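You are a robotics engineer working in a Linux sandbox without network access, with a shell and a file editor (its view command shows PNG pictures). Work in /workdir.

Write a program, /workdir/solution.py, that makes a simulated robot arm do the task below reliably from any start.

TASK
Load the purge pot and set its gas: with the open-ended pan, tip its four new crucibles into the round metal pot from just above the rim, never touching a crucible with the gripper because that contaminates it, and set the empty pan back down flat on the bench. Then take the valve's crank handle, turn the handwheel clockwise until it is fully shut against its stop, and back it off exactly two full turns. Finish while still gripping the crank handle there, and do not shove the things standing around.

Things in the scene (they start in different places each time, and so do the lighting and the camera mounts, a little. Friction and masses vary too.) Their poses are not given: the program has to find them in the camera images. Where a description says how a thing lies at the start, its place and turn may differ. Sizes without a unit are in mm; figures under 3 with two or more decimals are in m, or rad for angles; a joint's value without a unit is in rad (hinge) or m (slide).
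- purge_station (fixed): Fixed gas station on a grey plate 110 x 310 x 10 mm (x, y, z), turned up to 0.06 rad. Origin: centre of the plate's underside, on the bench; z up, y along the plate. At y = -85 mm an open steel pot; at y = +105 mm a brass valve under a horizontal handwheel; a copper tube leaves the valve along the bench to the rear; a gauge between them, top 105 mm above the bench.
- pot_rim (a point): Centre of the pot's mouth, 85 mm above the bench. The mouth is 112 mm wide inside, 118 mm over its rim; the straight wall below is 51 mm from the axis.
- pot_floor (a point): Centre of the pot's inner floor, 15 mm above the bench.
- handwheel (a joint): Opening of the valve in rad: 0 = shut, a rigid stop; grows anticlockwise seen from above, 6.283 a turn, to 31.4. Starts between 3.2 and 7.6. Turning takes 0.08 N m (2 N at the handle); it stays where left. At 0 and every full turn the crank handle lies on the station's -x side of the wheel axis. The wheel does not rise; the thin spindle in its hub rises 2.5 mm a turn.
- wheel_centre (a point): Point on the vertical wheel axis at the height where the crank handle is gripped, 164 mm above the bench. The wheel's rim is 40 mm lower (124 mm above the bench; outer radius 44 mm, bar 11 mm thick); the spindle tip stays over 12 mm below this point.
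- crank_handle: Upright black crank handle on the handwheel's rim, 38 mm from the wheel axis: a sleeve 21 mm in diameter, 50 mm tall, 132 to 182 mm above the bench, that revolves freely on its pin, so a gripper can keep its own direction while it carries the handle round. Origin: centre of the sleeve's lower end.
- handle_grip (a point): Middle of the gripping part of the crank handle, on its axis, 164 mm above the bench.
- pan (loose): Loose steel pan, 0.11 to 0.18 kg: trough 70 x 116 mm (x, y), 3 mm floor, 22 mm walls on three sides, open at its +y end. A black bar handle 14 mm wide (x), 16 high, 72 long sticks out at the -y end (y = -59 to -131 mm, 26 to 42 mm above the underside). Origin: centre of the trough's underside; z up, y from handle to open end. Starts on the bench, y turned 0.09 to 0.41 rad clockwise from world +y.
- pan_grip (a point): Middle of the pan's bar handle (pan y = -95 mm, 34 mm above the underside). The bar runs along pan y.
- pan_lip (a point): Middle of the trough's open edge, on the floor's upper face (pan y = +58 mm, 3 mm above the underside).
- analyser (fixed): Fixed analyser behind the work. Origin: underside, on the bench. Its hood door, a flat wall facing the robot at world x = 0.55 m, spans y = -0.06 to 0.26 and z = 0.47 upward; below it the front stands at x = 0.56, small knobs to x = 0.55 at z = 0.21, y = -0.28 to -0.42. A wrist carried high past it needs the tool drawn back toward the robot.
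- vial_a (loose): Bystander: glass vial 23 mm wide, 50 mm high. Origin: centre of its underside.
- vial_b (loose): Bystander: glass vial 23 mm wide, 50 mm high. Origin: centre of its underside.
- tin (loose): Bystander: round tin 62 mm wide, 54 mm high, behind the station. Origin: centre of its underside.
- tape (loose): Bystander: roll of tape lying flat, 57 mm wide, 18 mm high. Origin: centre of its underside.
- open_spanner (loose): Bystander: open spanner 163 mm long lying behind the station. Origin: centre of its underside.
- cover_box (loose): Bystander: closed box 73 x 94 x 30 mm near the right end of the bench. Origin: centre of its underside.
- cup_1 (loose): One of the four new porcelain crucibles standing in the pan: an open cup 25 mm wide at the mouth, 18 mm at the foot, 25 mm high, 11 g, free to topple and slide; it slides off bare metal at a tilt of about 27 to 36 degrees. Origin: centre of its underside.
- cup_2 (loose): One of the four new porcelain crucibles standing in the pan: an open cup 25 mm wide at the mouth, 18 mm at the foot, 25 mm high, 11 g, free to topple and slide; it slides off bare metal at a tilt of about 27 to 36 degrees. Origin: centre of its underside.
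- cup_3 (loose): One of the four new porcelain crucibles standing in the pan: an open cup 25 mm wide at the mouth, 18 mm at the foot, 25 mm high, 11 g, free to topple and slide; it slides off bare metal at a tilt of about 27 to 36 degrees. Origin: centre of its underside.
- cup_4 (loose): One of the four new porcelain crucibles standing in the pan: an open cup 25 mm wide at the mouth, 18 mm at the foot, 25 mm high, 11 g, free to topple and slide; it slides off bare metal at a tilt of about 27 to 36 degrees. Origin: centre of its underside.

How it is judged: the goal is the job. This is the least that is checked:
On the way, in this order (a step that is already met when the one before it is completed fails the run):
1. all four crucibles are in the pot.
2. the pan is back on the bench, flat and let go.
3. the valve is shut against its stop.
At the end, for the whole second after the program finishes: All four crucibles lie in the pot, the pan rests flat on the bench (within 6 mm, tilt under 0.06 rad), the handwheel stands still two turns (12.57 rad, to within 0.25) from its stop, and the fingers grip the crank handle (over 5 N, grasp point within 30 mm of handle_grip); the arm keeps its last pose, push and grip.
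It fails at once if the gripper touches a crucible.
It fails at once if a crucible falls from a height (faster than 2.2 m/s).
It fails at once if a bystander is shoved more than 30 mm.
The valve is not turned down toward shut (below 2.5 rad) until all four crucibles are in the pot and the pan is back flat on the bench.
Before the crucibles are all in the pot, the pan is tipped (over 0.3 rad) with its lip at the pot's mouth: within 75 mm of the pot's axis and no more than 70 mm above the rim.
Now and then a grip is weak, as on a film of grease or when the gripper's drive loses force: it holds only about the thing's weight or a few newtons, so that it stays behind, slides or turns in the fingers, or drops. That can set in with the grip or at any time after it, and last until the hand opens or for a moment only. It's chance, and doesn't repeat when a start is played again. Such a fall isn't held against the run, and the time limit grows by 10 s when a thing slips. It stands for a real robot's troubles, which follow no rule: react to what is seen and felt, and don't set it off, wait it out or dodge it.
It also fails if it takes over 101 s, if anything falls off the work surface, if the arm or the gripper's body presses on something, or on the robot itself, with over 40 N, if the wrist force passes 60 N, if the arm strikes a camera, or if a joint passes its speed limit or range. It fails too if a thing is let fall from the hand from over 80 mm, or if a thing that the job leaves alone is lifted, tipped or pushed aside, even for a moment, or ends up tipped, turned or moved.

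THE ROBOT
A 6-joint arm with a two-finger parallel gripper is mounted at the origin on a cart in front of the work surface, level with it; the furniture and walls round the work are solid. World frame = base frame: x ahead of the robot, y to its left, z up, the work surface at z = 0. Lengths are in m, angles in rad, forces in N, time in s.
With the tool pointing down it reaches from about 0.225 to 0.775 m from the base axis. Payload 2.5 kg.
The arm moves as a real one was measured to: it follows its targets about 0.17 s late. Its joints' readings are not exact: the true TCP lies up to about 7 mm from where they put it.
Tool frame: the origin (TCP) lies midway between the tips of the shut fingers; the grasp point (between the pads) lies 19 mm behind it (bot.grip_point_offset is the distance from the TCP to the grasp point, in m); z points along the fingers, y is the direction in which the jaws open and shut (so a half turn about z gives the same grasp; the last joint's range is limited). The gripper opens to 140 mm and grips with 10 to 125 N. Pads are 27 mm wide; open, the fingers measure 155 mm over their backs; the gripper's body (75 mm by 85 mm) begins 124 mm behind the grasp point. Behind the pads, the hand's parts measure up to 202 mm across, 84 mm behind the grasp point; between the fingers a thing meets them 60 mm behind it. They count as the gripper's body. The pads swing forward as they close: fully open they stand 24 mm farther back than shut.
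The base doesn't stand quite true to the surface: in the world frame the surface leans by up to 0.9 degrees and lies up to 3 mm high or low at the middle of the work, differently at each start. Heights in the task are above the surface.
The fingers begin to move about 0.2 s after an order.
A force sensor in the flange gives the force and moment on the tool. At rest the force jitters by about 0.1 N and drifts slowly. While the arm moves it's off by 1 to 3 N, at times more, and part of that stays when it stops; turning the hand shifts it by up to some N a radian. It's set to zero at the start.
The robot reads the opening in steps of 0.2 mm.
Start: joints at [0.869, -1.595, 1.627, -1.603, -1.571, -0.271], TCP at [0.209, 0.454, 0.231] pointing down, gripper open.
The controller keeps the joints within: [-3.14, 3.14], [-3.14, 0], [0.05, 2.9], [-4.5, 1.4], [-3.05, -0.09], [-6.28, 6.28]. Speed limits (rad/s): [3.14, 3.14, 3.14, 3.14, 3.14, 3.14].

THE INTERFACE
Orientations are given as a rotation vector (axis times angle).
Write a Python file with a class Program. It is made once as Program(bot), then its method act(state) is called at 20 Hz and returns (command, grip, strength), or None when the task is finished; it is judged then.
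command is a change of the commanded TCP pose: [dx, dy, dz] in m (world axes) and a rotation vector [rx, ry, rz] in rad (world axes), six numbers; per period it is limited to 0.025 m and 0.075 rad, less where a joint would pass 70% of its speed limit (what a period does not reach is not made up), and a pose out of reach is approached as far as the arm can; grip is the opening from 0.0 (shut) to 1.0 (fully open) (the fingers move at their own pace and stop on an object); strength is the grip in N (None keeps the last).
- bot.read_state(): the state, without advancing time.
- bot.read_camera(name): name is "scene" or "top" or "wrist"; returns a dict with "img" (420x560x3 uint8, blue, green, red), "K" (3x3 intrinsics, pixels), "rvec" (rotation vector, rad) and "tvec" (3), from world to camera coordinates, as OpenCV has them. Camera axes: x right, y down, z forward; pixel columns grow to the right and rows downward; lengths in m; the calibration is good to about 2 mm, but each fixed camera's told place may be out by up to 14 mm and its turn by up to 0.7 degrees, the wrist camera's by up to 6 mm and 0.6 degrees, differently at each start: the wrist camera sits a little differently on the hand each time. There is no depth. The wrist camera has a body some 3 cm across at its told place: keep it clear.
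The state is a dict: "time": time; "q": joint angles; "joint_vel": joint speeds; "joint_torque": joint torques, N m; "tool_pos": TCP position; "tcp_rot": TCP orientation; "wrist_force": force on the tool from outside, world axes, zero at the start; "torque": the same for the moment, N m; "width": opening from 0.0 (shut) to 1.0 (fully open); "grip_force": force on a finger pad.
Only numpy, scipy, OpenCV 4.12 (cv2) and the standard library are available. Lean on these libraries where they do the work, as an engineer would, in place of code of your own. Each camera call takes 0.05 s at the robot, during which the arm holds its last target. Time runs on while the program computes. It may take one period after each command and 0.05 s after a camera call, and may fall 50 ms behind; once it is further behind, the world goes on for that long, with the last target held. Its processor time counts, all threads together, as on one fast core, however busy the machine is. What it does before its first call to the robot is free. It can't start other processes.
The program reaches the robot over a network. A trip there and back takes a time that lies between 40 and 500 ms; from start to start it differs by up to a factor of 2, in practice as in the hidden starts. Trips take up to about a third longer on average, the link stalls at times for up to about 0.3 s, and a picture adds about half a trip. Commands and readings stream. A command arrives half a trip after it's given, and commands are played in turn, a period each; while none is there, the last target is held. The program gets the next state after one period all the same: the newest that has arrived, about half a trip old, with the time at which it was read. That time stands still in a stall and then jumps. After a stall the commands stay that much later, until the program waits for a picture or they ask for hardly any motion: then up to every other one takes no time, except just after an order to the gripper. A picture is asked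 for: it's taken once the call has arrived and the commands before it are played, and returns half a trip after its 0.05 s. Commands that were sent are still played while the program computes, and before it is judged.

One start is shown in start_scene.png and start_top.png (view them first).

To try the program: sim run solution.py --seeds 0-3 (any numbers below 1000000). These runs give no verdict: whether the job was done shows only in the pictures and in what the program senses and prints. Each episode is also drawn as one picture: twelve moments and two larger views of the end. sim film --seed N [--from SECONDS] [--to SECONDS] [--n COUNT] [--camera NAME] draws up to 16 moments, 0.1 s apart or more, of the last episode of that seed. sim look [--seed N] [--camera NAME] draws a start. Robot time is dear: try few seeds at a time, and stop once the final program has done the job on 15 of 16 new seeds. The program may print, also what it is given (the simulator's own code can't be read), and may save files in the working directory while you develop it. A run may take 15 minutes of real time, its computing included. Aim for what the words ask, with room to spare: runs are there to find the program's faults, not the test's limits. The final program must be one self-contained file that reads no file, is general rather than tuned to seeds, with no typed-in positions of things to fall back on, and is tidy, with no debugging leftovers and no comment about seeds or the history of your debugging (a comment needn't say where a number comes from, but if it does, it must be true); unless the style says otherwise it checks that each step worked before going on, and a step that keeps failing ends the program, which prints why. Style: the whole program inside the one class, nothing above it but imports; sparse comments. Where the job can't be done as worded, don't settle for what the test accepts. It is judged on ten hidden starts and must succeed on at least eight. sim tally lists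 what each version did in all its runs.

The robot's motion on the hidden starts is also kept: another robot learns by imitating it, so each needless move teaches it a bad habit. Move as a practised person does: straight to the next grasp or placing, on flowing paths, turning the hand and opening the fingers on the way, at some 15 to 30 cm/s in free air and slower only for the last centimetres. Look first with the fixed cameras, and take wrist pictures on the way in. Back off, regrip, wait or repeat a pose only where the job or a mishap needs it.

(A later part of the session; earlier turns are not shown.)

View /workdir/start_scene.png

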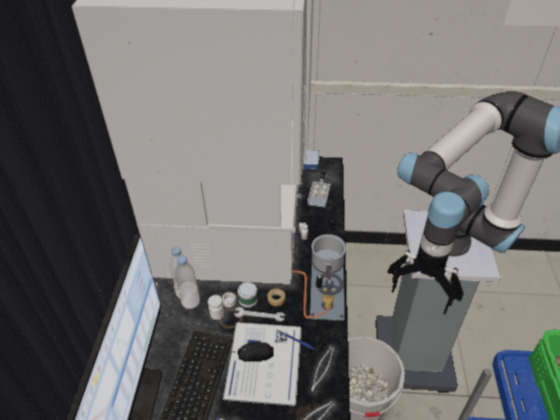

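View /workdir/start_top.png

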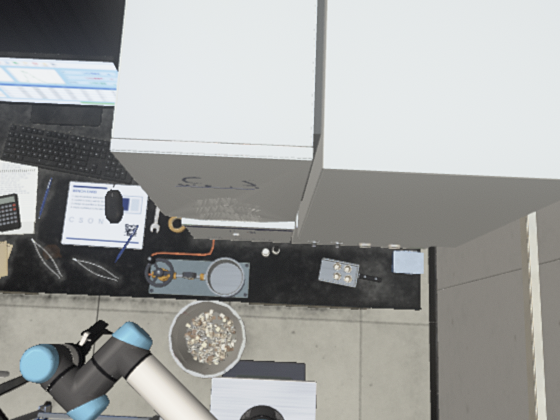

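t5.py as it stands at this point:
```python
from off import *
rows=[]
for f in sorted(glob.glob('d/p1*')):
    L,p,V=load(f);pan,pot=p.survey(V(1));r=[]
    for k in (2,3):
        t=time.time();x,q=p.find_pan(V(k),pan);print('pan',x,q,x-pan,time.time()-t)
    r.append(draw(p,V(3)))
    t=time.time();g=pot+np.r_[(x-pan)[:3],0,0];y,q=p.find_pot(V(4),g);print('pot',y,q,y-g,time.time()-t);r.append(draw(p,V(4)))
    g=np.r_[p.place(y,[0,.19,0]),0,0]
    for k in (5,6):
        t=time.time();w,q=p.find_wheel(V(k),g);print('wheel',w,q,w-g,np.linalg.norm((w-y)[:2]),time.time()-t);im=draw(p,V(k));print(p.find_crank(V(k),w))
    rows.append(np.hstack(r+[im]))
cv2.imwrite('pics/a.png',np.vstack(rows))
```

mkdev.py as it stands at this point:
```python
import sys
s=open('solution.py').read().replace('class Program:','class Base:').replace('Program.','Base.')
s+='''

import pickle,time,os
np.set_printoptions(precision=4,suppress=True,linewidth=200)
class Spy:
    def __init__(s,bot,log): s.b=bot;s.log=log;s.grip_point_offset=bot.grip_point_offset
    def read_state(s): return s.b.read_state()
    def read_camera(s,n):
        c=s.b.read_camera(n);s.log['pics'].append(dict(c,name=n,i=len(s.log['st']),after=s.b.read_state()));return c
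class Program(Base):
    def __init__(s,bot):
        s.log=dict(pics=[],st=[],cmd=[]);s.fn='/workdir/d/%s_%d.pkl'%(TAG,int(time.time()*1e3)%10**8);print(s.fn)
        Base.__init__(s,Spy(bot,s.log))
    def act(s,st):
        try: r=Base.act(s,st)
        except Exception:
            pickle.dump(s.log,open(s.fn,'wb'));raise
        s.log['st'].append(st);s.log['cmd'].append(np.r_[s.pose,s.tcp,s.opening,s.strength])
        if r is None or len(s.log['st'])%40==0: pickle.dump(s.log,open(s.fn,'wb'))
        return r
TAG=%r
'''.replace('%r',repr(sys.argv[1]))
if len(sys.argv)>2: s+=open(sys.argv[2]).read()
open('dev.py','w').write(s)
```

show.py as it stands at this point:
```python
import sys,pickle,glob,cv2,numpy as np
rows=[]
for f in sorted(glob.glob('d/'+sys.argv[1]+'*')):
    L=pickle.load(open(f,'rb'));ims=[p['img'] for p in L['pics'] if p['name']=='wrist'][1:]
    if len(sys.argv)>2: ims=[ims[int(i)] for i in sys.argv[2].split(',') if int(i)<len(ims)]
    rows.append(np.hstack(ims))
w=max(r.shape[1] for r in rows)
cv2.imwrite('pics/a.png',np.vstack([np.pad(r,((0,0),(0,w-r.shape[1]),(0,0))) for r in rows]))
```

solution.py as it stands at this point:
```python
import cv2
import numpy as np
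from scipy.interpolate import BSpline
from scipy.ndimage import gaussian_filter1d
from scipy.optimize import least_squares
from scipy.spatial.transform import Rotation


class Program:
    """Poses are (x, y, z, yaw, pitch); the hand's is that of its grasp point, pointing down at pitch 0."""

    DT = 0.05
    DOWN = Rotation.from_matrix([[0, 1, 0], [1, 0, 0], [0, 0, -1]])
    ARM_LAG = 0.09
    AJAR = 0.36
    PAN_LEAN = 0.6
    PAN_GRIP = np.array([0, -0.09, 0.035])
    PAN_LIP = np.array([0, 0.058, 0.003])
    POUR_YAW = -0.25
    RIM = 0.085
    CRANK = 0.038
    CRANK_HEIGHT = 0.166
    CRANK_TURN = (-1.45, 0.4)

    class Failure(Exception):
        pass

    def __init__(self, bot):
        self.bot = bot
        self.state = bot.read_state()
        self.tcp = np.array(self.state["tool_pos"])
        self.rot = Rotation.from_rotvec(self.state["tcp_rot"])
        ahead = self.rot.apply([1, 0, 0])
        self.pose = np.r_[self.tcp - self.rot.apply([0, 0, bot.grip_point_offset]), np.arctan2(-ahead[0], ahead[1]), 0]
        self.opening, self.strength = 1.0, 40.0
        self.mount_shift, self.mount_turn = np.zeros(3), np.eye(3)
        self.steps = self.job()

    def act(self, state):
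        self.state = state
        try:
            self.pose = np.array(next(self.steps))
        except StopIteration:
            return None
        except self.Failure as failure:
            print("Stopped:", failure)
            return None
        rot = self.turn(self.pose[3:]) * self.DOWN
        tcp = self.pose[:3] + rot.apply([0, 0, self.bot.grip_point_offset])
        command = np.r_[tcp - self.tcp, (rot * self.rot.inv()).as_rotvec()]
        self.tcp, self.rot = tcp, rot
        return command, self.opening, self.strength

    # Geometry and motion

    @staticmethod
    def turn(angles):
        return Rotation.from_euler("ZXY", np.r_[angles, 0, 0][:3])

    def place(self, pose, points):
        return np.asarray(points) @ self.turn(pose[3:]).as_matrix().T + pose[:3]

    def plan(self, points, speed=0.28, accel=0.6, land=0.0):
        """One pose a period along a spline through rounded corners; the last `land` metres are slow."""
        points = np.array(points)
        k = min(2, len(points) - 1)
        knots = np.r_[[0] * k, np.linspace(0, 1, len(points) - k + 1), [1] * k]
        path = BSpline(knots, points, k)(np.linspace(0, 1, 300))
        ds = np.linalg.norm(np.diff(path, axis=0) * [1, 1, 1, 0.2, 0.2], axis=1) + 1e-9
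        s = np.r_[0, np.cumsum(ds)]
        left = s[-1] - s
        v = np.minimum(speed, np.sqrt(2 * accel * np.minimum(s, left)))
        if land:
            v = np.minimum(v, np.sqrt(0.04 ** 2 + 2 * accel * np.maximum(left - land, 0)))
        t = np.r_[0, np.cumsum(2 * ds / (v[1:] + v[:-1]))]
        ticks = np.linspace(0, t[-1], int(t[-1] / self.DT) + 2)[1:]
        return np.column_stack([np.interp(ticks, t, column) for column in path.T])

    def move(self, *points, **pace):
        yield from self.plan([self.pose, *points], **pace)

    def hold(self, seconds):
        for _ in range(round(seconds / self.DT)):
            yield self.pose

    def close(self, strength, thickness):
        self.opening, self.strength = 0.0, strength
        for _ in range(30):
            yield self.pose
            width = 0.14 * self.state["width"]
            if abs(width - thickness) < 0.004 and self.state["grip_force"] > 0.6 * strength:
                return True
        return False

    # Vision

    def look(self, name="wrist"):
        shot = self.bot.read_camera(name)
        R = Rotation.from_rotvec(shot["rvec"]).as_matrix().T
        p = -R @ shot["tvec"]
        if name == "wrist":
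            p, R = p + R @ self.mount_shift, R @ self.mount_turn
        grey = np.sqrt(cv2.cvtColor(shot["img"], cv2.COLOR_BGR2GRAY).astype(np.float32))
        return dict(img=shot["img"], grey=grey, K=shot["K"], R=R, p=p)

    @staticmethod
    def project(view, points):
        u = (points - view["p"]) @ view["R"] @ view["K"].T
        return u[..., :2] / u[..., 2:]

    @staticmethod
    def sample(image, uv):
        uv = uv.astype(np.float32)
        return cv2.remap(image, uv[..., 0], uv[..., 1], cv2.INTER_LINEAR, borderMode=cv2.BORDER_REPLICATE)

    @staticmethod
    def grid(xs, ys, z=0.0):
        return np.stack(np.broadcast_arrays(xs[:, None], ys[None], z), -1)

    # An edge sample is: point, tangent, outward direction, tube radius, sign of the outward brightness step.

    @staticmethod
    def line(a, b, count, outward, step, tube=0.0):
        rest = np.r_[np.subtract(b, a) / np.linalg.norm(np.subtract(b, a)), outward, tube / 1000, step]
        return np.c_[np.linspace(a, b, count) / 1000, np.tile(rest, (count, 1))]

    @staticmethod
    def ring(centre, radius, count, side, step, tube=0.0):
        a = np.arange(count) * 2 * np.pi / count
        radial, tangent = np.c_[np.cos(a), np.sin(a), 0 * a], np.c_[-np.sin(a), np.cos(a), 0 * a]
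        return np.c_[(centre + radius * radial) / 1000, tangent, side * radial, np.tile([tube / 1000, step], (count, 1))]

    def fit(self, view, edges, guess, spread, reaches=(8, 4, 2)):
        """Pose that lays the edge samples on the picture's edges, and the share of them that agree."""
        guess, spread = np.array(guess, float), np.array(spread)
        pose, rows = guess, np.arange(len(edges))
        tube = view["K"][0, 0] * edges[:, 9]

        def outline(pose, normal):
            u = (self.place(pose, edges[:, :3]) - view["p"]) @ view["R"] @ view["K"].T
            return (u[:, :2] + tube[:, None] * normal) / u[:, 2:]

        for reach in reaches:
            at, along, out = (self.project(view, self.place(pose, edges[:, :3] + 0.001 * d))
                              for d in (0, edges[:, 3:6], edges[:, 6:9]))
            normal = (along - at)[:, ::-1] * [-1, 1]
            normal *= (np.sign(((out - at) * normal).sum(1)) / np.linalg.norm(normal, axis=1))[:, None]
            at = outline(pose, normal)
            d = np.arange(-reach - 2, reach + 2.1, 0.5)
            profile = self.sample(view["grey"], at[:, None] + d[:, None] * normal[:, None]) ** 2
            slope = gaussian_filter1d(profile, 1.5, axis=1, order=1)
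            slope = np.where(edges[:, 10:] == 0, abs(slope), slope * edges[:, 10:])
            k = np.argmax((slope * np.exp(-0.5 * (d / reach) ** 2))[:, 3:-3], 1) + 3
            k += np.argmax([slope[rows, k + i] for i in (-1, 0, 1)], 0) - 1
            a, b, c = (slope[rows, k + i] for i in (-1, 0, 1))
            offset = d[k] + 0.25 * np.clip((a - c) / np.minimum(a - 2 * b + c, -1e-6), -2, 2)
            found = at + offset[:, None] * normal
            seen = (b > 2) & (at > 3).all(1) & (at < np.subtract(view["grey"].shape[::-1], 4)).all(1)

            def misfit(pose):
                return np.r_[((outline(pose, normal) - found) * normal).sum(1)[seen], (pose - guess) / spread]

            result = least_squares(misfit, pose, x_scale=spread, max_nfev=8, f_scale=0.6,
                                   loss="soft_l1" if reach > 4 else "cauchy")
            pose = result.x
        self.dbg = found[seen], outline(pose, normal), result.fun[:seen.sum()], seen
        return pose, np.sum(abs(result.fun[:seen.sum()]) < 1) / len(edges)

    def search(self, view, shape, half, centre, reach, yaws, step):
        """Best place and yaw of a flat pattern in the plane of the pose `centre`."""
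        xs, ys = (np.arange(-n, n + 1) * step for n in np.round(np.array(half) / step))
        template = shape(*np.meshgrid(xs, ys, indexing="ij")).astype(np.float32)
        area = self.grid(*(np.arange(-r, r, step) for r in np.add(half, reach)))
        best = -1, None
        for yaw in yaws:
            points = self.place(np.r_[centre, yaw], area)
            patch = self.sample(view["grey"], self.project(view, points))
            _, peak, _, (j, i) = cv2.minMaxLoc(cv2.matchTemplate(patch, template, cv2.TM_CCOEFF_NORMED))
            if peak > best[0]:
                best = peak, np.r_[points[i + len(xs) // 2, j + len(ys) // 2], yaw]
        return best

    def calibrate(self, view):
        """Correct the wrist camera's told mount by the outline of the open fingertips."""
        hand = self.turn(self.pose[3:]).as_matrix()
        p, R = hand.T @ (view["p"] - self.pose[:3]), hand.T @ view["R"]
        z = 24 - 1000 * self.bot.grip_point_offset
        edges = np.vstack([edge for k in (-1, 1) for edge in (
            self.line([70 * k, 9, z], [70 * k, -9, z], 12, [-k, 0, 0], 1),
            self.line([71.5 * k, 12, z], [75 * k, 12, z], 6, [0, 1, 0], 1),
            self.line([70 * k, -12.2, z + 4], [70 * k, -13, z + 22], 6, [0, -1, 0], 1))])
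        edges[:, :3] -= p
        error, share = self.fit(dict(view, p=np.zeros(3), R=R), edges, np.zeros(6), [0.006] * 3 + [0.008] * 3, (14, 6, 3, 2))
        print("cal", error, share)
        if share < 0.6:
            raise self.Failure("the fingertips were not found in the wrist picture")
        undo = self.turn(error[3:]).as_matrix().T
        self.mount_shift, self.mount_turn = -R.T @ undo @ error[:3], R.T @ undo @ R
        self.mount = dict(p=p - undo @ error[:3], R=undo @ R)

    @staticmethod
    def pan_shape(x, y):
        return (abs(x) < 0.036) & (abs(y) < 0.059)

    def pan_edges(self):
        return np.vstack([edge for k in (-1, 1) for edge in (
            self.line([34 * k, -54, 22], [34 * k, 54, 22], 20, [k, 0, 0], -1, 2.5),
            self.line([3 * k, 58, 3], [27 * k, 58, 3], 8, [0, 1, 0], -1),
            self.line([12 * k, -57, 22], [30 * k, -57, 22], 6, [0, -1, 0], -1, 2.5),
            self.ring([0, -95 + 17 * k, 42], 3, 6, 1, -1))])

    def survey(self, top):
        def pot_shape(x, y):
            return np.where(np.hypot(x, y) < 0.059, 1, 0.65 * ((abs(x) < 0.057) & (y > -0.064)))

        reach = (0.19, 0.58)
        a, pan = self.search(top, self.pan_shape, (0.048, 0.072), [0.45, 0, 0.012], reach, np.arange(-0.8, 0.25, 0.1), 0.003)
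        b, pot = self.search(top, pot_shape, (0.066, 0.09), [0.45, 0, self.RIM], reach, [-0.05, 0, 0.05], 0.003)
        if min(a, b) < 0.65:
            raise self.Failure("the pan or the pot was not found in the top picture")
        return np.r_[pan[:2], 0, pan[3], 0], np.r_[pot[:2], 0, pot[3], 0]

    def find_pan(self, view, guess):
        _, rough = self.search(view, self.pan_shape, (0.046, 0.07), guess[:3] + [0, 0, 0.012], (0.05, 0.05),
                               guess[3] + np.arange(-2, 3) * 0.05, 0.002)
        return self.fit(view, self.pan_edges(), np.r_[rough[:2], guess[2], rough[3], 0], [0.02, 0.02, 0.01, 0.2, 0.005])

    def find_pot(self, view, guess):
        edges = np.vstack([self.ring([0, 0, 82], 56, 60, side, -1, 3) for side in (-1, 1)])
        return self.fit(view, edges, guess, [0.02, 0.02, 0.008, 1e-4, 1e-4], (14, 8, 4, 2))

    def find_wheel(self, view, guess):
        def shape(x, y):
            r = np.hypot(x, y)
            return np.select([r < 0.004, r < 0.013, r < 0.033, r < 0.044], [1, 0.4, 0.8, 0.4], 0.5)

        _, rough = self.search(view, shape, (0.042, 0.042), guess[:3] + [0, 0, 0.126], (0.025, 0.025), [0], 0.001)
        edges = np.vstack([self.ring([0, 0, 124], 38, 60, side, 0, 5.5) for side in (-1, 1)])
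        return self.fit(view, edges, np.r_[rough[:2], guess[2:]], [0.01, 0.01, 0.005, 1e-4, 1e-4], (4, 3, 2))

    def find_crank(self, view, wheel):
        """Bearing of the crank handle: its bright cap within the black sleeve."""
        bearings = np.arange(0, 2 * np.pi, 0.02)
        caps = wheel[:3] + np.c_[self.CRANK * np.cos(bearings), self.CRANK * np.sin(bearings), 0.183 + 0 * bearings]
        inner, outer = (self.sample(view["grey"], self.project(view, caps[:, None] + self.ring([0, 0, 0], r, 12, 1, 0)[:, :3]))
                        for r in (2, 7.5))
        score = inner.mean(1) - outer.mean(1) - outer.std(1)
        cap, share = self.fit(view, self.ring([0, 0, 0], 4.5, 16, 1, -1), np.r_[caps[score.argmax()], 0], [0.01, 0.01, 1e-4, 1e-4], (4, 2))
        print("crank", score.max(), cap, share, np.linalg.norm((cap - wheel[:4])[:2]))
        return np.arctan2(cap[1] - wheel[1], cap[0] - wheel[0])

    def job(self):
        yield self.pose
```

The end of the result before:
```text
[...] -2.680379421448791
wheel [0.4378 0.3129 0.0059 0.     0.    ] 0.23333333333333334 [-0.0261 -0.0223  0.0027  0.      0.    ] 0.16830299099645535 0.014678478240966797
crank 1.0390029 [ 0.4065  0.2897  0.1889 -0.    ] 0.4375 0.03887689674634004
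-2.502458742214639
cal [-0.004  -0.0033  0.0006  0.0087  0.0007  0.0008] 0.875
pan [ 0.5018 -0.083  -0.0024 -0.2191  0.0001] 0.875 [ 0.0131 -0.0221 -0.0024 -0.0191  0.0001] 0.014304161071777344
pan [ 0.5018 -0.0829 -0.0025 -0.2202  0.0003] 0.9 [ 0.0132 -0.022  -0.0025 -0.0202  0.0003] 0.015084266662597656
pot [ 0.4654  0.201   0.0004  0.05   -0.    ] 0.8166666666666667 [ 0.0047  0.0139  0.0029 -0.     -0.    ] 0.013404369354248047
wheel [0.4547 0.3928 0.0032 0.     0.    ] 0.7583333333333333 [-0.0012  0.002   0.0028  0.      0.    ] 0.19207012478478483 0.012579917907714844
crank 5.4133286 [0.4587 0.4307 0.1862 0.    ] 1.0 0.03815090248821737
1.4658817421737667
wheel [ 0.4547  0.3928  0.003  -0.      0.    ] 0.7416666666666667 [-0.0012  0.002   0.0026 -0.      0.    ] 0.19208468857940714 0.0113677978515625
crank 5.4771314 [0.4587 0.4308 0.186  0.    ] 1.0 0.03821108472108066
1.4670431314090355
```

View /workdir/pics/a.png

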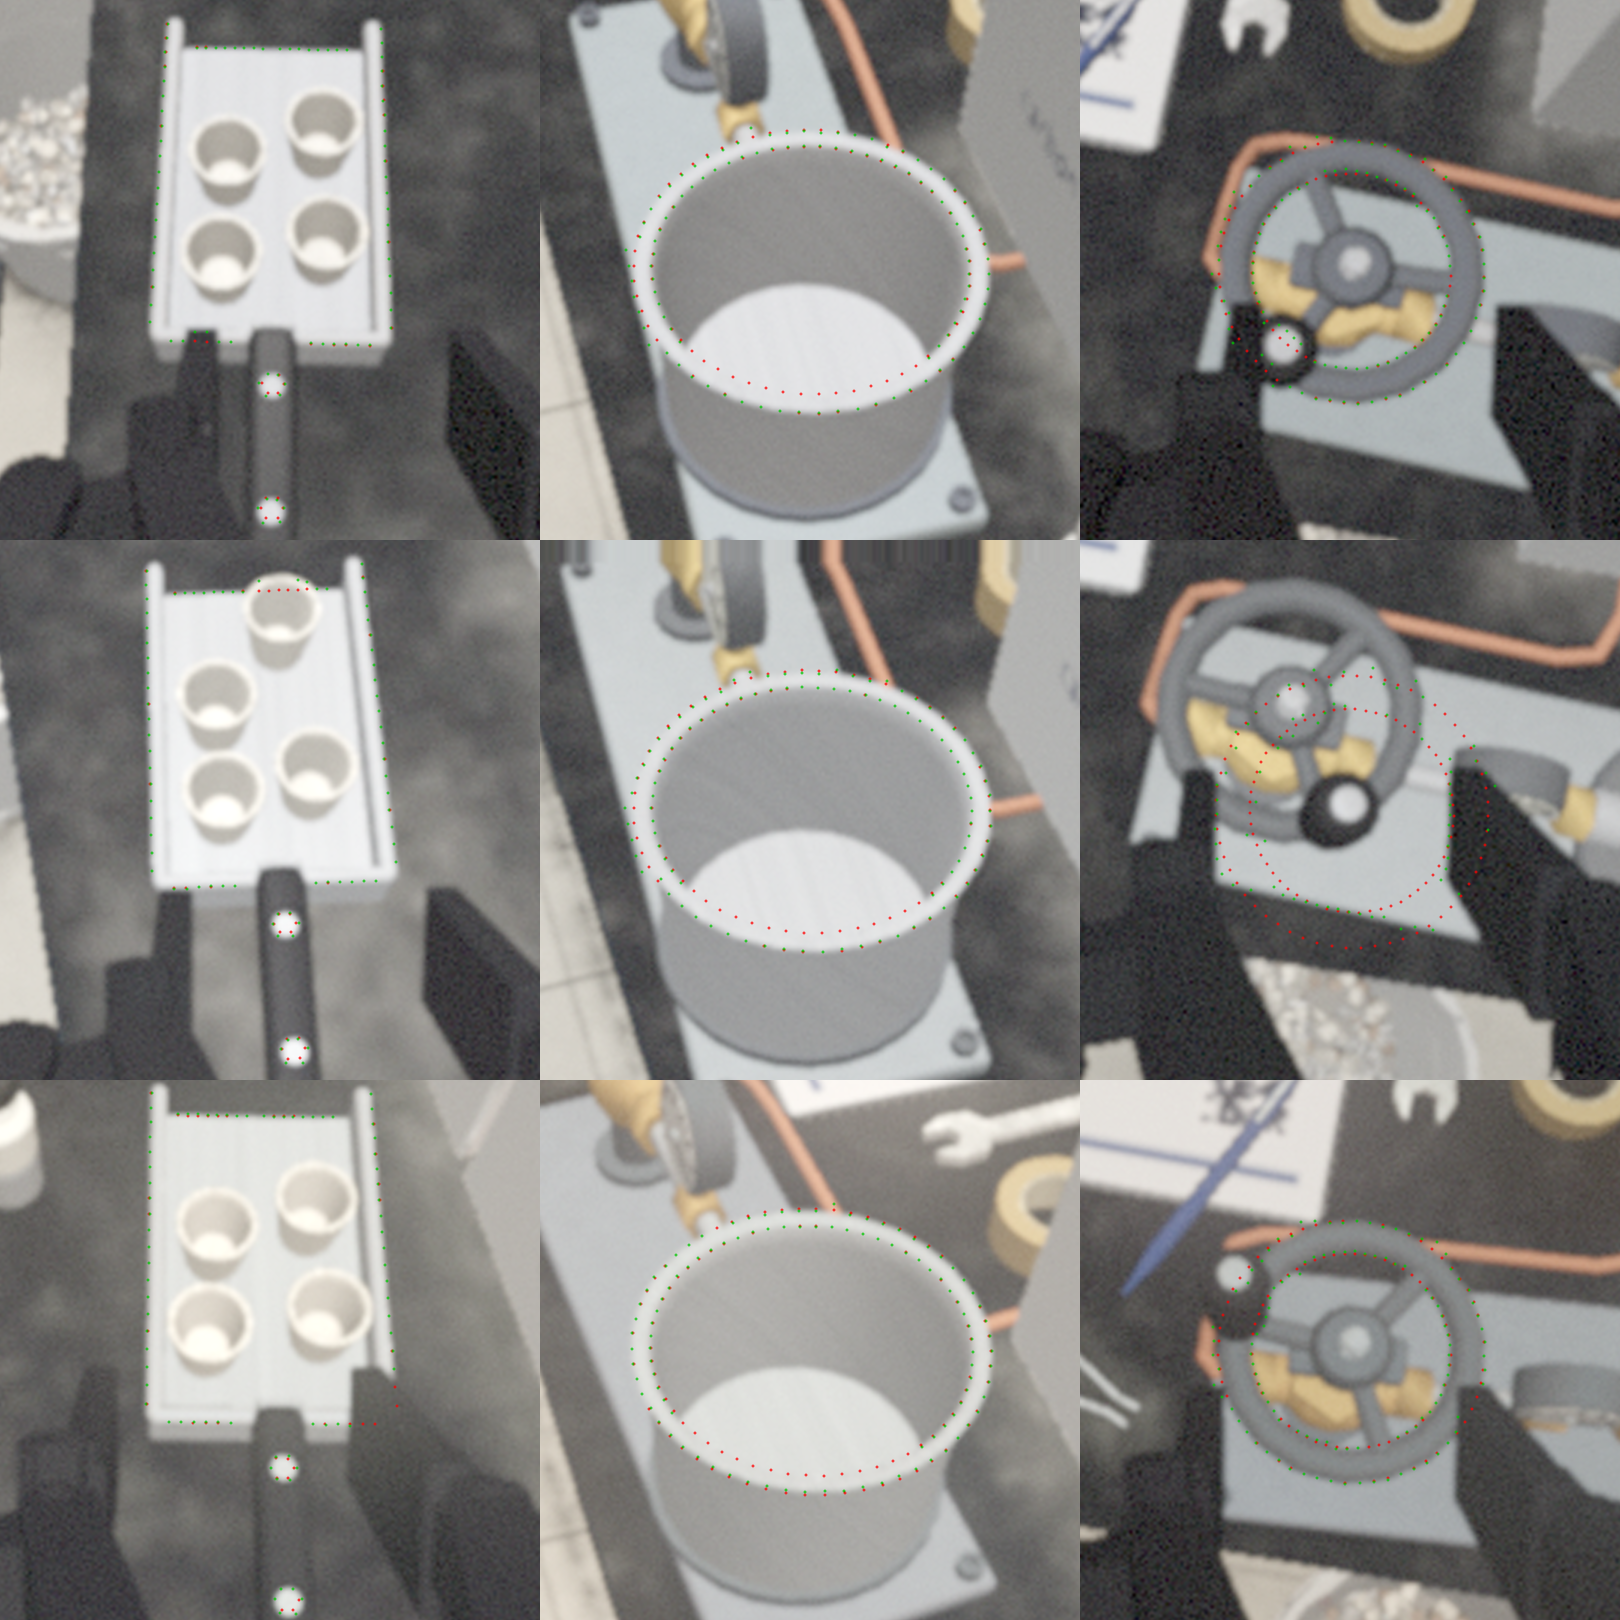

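```bash
cd /workdir; python3 - <<'E'
s=open('solution.py').read()
a=s.index('    def find_wheel');b=s.index('        edges = np.vstack([self.ring([0, 0, 124]')
s=s[:a]+'''    def find_wheel(self, view, guess):
        def outlines(x, y):
            return sum(np.exp(-((np.hypot(x, y) - r) / 0.0015) ** 2) for r in (0.004, 0.033, 0.044))

        smooth = cv2.GaussianBlur(view["grey"], (0, 0), 1)
        contrast = np.minimum(np.hypot(*np.gradient(smooth)), 0.4)
        _, rough = self.search(dict(view, grey=contrast), outlines, (0.048, 0.048), guess[:3] + [0, 0, 0.124], (0.025, 0.025), [0], 0.001)
'''+s[b:]
s=s.replace('[0, -95 + 17 * k, 42], 3, 6','[0, -95 + 18 * k, 42.5], 3.5, 6').replace('ring([0, 0, 124], 38,','ring([0, 0, 124], 38.5,')
s=s[:s.index('    def job')]+'''    # The job

    def hand_for(self, lip, yaw, pitch):
        """Hand pose that brings the held pan's lip to a point, at the pan's given yaw and pitch."""
        angles = yaw - self.held[3], pitch - self.held[4]
        return np.r_[lip - self.turn(angles).apply(self.place(self.held, self.PAN_LIP)), angles]

    def job(self):
        self.calibrate(self.look())
        rough, pot = self.survey(self.look("top"))
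        self.opening = self.AJAR
        yield from self.move(np.r_[self.place(rough, [0, -0.125, 0.1]), rough[3], self.PAN_LEAN])
        pan, share = self.find_pan(self.look(), rough)
        print("pan", pan, share)
        pan[4] = 0
        pot[:3] += (pan - rough)[:3]
        grasp = np.r_[self.place(pan, self.PAN_GRIP), pan[3], self.PAN_LEAN]
        up = np.array([0, 0, 1, 0, 0])
        yield from self.move(grasp + 0.04 * up, grasp, speed=0.15, land=0.008)
        yield from self.hold(0.3)
        print("pan2", self.find_pan(self.look(), pan))
        print((yield from self.close(100, 0.014)), self.state["width"] * 140, self.state["grip_force"])
        print("pan3", self.find_pan(self.look(), pan))
        self.held = np.r_[-self.turn([0, -self.PAN_LEAN]).apply(self.PAN_GRIP), 0, -self.PAN_LEAN]

        def lip(ahead, above, pitch):
            return self.hand_for(self.place(np.r_[pot[:3], self.POUR_YAW], [0, ahead, self.RIM + above]), self.POUR_YAW, pitch)

        yield from self.move(grasp + 0.03 * up, grasp + 0.1 * up, lip(-0.06, 0.028, 0), speed=0.25)
        view = self.look()
        print("held", self.held, self.fit(dict(view, **self.mount), self.pan_edges(), self.held, [0.003, 0.01, 0.01, 0.02, 0.1]))
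        print(pot)
        pot, share = self.find_pot(view, pot)
        print("pot", pot, share)
        tips = np.linspace(0, 1, 6)[1:]
        yield from self.move(lip(-0.035, 0.02, -0.12), lip(-0.02, 0.014, -0.3), lip(-0.02, 0.012, -0.45), lip(-0.02, 0.012, -0.62), lip(-0.02, 0.012, -0.8), speed=0.1)
        yield from self.hold(0.5)
        view = self.look()
        print("held", self.fit(dict(view, **self.mount), self.pan_edges(), self.held, [0.003, 0.01, 0.01, 0.02, 0.1]))
        yield from self.move(lip(-0.04, 0.035, -0.4), grasp + 0.11 * up, grasp + 0.03 * up, grasp, speed=0.25, land=0.008)
        yield from self.hold(0.15)
        self.opening = self.AJAR
        yield from self.hold(0.35)
        print("pan4", self.find_pan(self.look(), pan))
        wheel = np.r_[self.place(pot, [0, 0.19, 0]), 0, 0]
        watch = np.r_[wheel[:3] + [-0.085, -0.01, 0.235], self.CRANK_TURN]
        yield from self.move(grasp + 0.05 * up, np.r_[grasp[:3] + [-0.04, 0.03, 0.19], grasp[3:]], watch)
        view = self.look()
        wheel, share = self.find_wheel(view, wheel)
        bearing = self.find_crank(view, wheel)
        stop = np.arctan2(*(wheel - pot)[1::-1]) + np.pi / 2
        opening = (bearing - stop - 2.25) % (2 * np.pi) + 2.25
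        print("wheel", wheel, share, bearing, stop, opening)

        def crank(a):
            return np.r_[wheel[:3] + [self.CRANK * np.cos(stop + a), self.CRANK * np.sin(stop + a), self.CRANK_HEIGHT], self.CRANK_TURN]

        g = crank(opening)
        yield from self.move(np.r_[self.place(g, [0, 0, 0.04]), g[3:]], g, speed=0.15, land=0.008)
        yield from self.hold(0.3)
        view = self.look()
        print("wheel2", self.find_wheel(view, wheel), self.find_crank(view, wheel))
        print((yield from self.close(40, 0.021)), self.state["width"] * 140, self.state["grip_force"])
        f0 = self.state["wrist_force"]
        a, w = opening, 0
        while a > -0.2:
            w = min(w + 0.25, 2.0, np.sqrt(0.12 ** 2 + 2 * 4 * max(a - 0.12, 0)))
            a -= w * self.DT
            yield crank(a) + self.ARM_LAG * (crank(a - w * 0.01) - crank(a)) / 0.01
            push = (self.state["wrist_force"] - f0) @ [-np.sin(stop + a), np.cos(stop + a), 0]
            if a < 0.2 and push > 10:
                break
        print("stop", a, push, self.state["time"])
        yield from self.hold(0.4)
        end, w = 4 * np.pi, 0
        while a < end:
            w = min(w + 0.25, 3.0, np.sqrt(0.2 ** 2 + 2 * 4 * max(end - a, 0)))
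            a += w * self.DT
            yield crank(a) + self.ARM_LAG * (crank(a + w * 0.01) - crank(a)) / 0.01
        yield from self.hold(0.4)
        self.look()
'''
open('solution.py','w').write(s)
E
python3 t5.py | grep wheel; python3 mkdev.py p2; sim run dev.py --seeds 0-1
```

```text
wheel [ 0.475   0.3155 -0.0006  0.      0.    ] 0.7666666666666667 [ 0.0007  0.0013 -0.0009  0.      0.    ] 0.19136449937935568 0.015515565872192383
wheel [ 0.4748  0.3154 -0.0003  0.      0.    ] 0.75 [ 0.0005  0.0012 -0.0006  0.      0.    ] 0.1911765603132468 0.014877796173095703
wheel [0.4675 0.3375 0.0027 0.     0.    ] 0.7166666666666667 [ 0.0037  0.0024 -0.0005  0.      0.    ] 0.19257869290437987 0.014865398406982422
wheel [ 0.4675  0.3375  0.0023  0.     -0.    ] 0.8083333333333333 [ 0.0036  0.0023 -0.0008  0.     -0.    ] 0.1925229312963338 0.012643575668334961
wheel [ 0.4555  0.3927 -0.0008  0.      0.    ] 0.7583333333333333 [-0.0004  0.0019 -0.0012  0.      0.    ] 0.19192613006062448 0.014993906021118164
wheel [ 0.4555  0.3926 -0.0011 -0.      0.    ] 0.7333333333333333 [-0.0004  0.0018 -0.0015 -0.      0.    ] 0.19182212450874003 0.012890815734863281
seed 0: ran (33.67 s, 0.06 s of it while the program computed)
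  peaks (forces smoothed over 0.04 s; joint_speed as a share of its limit): {'wrist_N': 34.12, 'joint_speed': 0.57}
  printed:
    /workdir/d/p2_19714153.pkl
    cal [ 0.0018 -0.004   0.0013  0.0049  0.0013  0.001 ] 0.8541666666666666
    pan [ 0.4639 -0.2522 -0.0025 -0.1668  0.0032] 0.875
    pan2 (array([ 0.4647, -0.2515, -0.0025, -0.1673,  0.0045]), np.float64(0.85))
    True 10.944 97.79020636642372
    pan3 (array([ 0.4644, -0.251 , -0.0027, -0.1636,  0.0072]), np.float64(0.8125))
    held [-0.      0.0545 -0.0797  0.     -0.6   ] (array([ 0.0004,  0.0547, -0.0814,  0.0009, -0.6005]), np.float64(0.675))
    [ 0.4545  0.1367 -0.0025 -0.05    0.    ]
    pot [ 0.4539  0.1449  0.0031 -0.05   -0.    ] 0.7333333333333333
    held (array([ 0.0005,  0.0538, -0.0843,  0.0192, -0.5818]), np.float64(0.6))
    pan4 (array([ 0.4642, -0.2513, -0.0027, -0.1618,  0.0053]), np.float64(0.95))
    crank 3.844574 [ 0.4327  0.32    0.1863 -0.    ] 1.0 0.03956003046747207
    wheel [0.4681 0.3378 0.0033 0.     0.    ] 0.7833333333333333 -2.67613009290065 3.0684449832503393 6.821795538208184
    crank 2.181063 [ 0.4316  0.3192  0.1863 -0.    ] 1.0 0.040962663822209956
    wheel2 (array([0.4671, 0.3372, 0.0043, 0.    , 0.    ]), np.float64(0.725)) -2.6693517372536877
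    True 19.322999999999997 42.73217909038067
    stop -0.052609288747631974 11.21557445103913 26.3917
seed 1: stopped at 13.25 s: the force at the wrist passed 60 N (13.25 s, 0.07 s of it while the program computed)
  peaks (forces smoothed over 0.04 s; joint_speed as a share of its limit): {'wrist_N': 67.7, 'joint_speed': 0.38}
  printed:
    /workdir/d/p2_19714058.pkl
    cal [-0.004  -0.0033  0.0006  0.0087  0.0007  0.0008] 0.875
    pan [ 0.502  -0.0825 -0.0032 -0.2182  0.0008] 0.9125
    pan2 (array([ 0.5021, -0.0815, -0.0027, -0.2192,  0.0013]), np.float64(0.95))
    True 11.286 97.46186802580269
    pan3 (array([ 0.5029, -0.0816, -0.0022, -0.2202,  0.0011]), np.float64(0.9375))
    held [-0.      0.0545 -0.0797  0.     -0.6   ] (array([-0.0012,  0.052 , -0.0837,  0.0179, -0.6921]), np.float64(0.0375))
    [ 0.4608  0.1876 -0.0032  0.05    0.    ]
    pot [ 0.4651  0.2011 -0.0001  0.05   -0.    ] 0.7916666666666666
    held (array([-0.0009,  0.0526, -0.084 ,  0.0056, -0.6731]), np.float64(0.05))
seed 0 drawn, picture: /workdir/pics/film_13_0.png
seed 1 drawn, picture: /workdir/pics/film_13_1.png
2 run
```

View /workdir/pics/film_13_1.png

```bash
cd /workdir; python3 show.py p2 2,3,4,5; cat > plot.py <<'E'
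import sys,pickle,numpy as np,cv2
def plot(f,t0=0,t1=1e9,W=1800):
    L=pickle.load(open(f,'rb'));S=L['st'];t=np.array([s['time'] for s in S]);m=(t>=t0)&(t<=t1);t=t[m]
    g=lambda k:np.array([s[k] for s in S]).reshape(len(S),-1)[m]
    rows=[]
    for n,Y in (('pos',g('tool_pos')),('F',g('wrist_force')),('M',g('torque')),('width mm',np.minimum(g('width')*140,25)),('grip',g('grip_force'))):
        H=260 if n in 'FM' else 130;im=np.full((H,W,3),255,np.uint8);lo,hi=Y.min(),Y.max()+1e-9
        X=(t-t[0])/(t[-1]-t[0])*(W-1)
        for k in range(int(t[0])+1,int(t[-1])+1):
            x=int((k-t[0])/(t[-1]-t[0])*(W-1));cv2.line(im,(x,0),(x,H),(225,)*3);cv2.putText(im,str(k),(x,H-3),0,.35,(0,0,0))
        y0=int((hi)/(hi-lo)*(H-11)+5);cv2.line(im,(0,y0),(W,y0),(200,)*3)
        for y,c in zip(Y.T,[(0,0,255),(0,160,0),(255,0,0)]):
            cv2.polylines(im,[np.c_[X,(hi-y)/(hi-lo)*(H-11)+5].astype(np.int32)],False,c,1,cv2.LINE_AA)
        cv2.putText(im,'%s %.2f..%.2f'%(n,lo,hi),(5,15),0,.5,(0,0,0));im[-1]=0;rows.append(im)
    return np.vstack(rows)
if __name__=='__main__':
    a=sys.argv[1:];cv2.imwrite('pics/b.png',np.vstack([plot(x.split(':')[0],*map(float,x.split(':')[1:])) for x in a]))
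E
python3 plot.py d/p2_19714153.pkl d/p2_19714058.pkl
```

View /workdir/pics/a.png

View /workdir/pics/b.png

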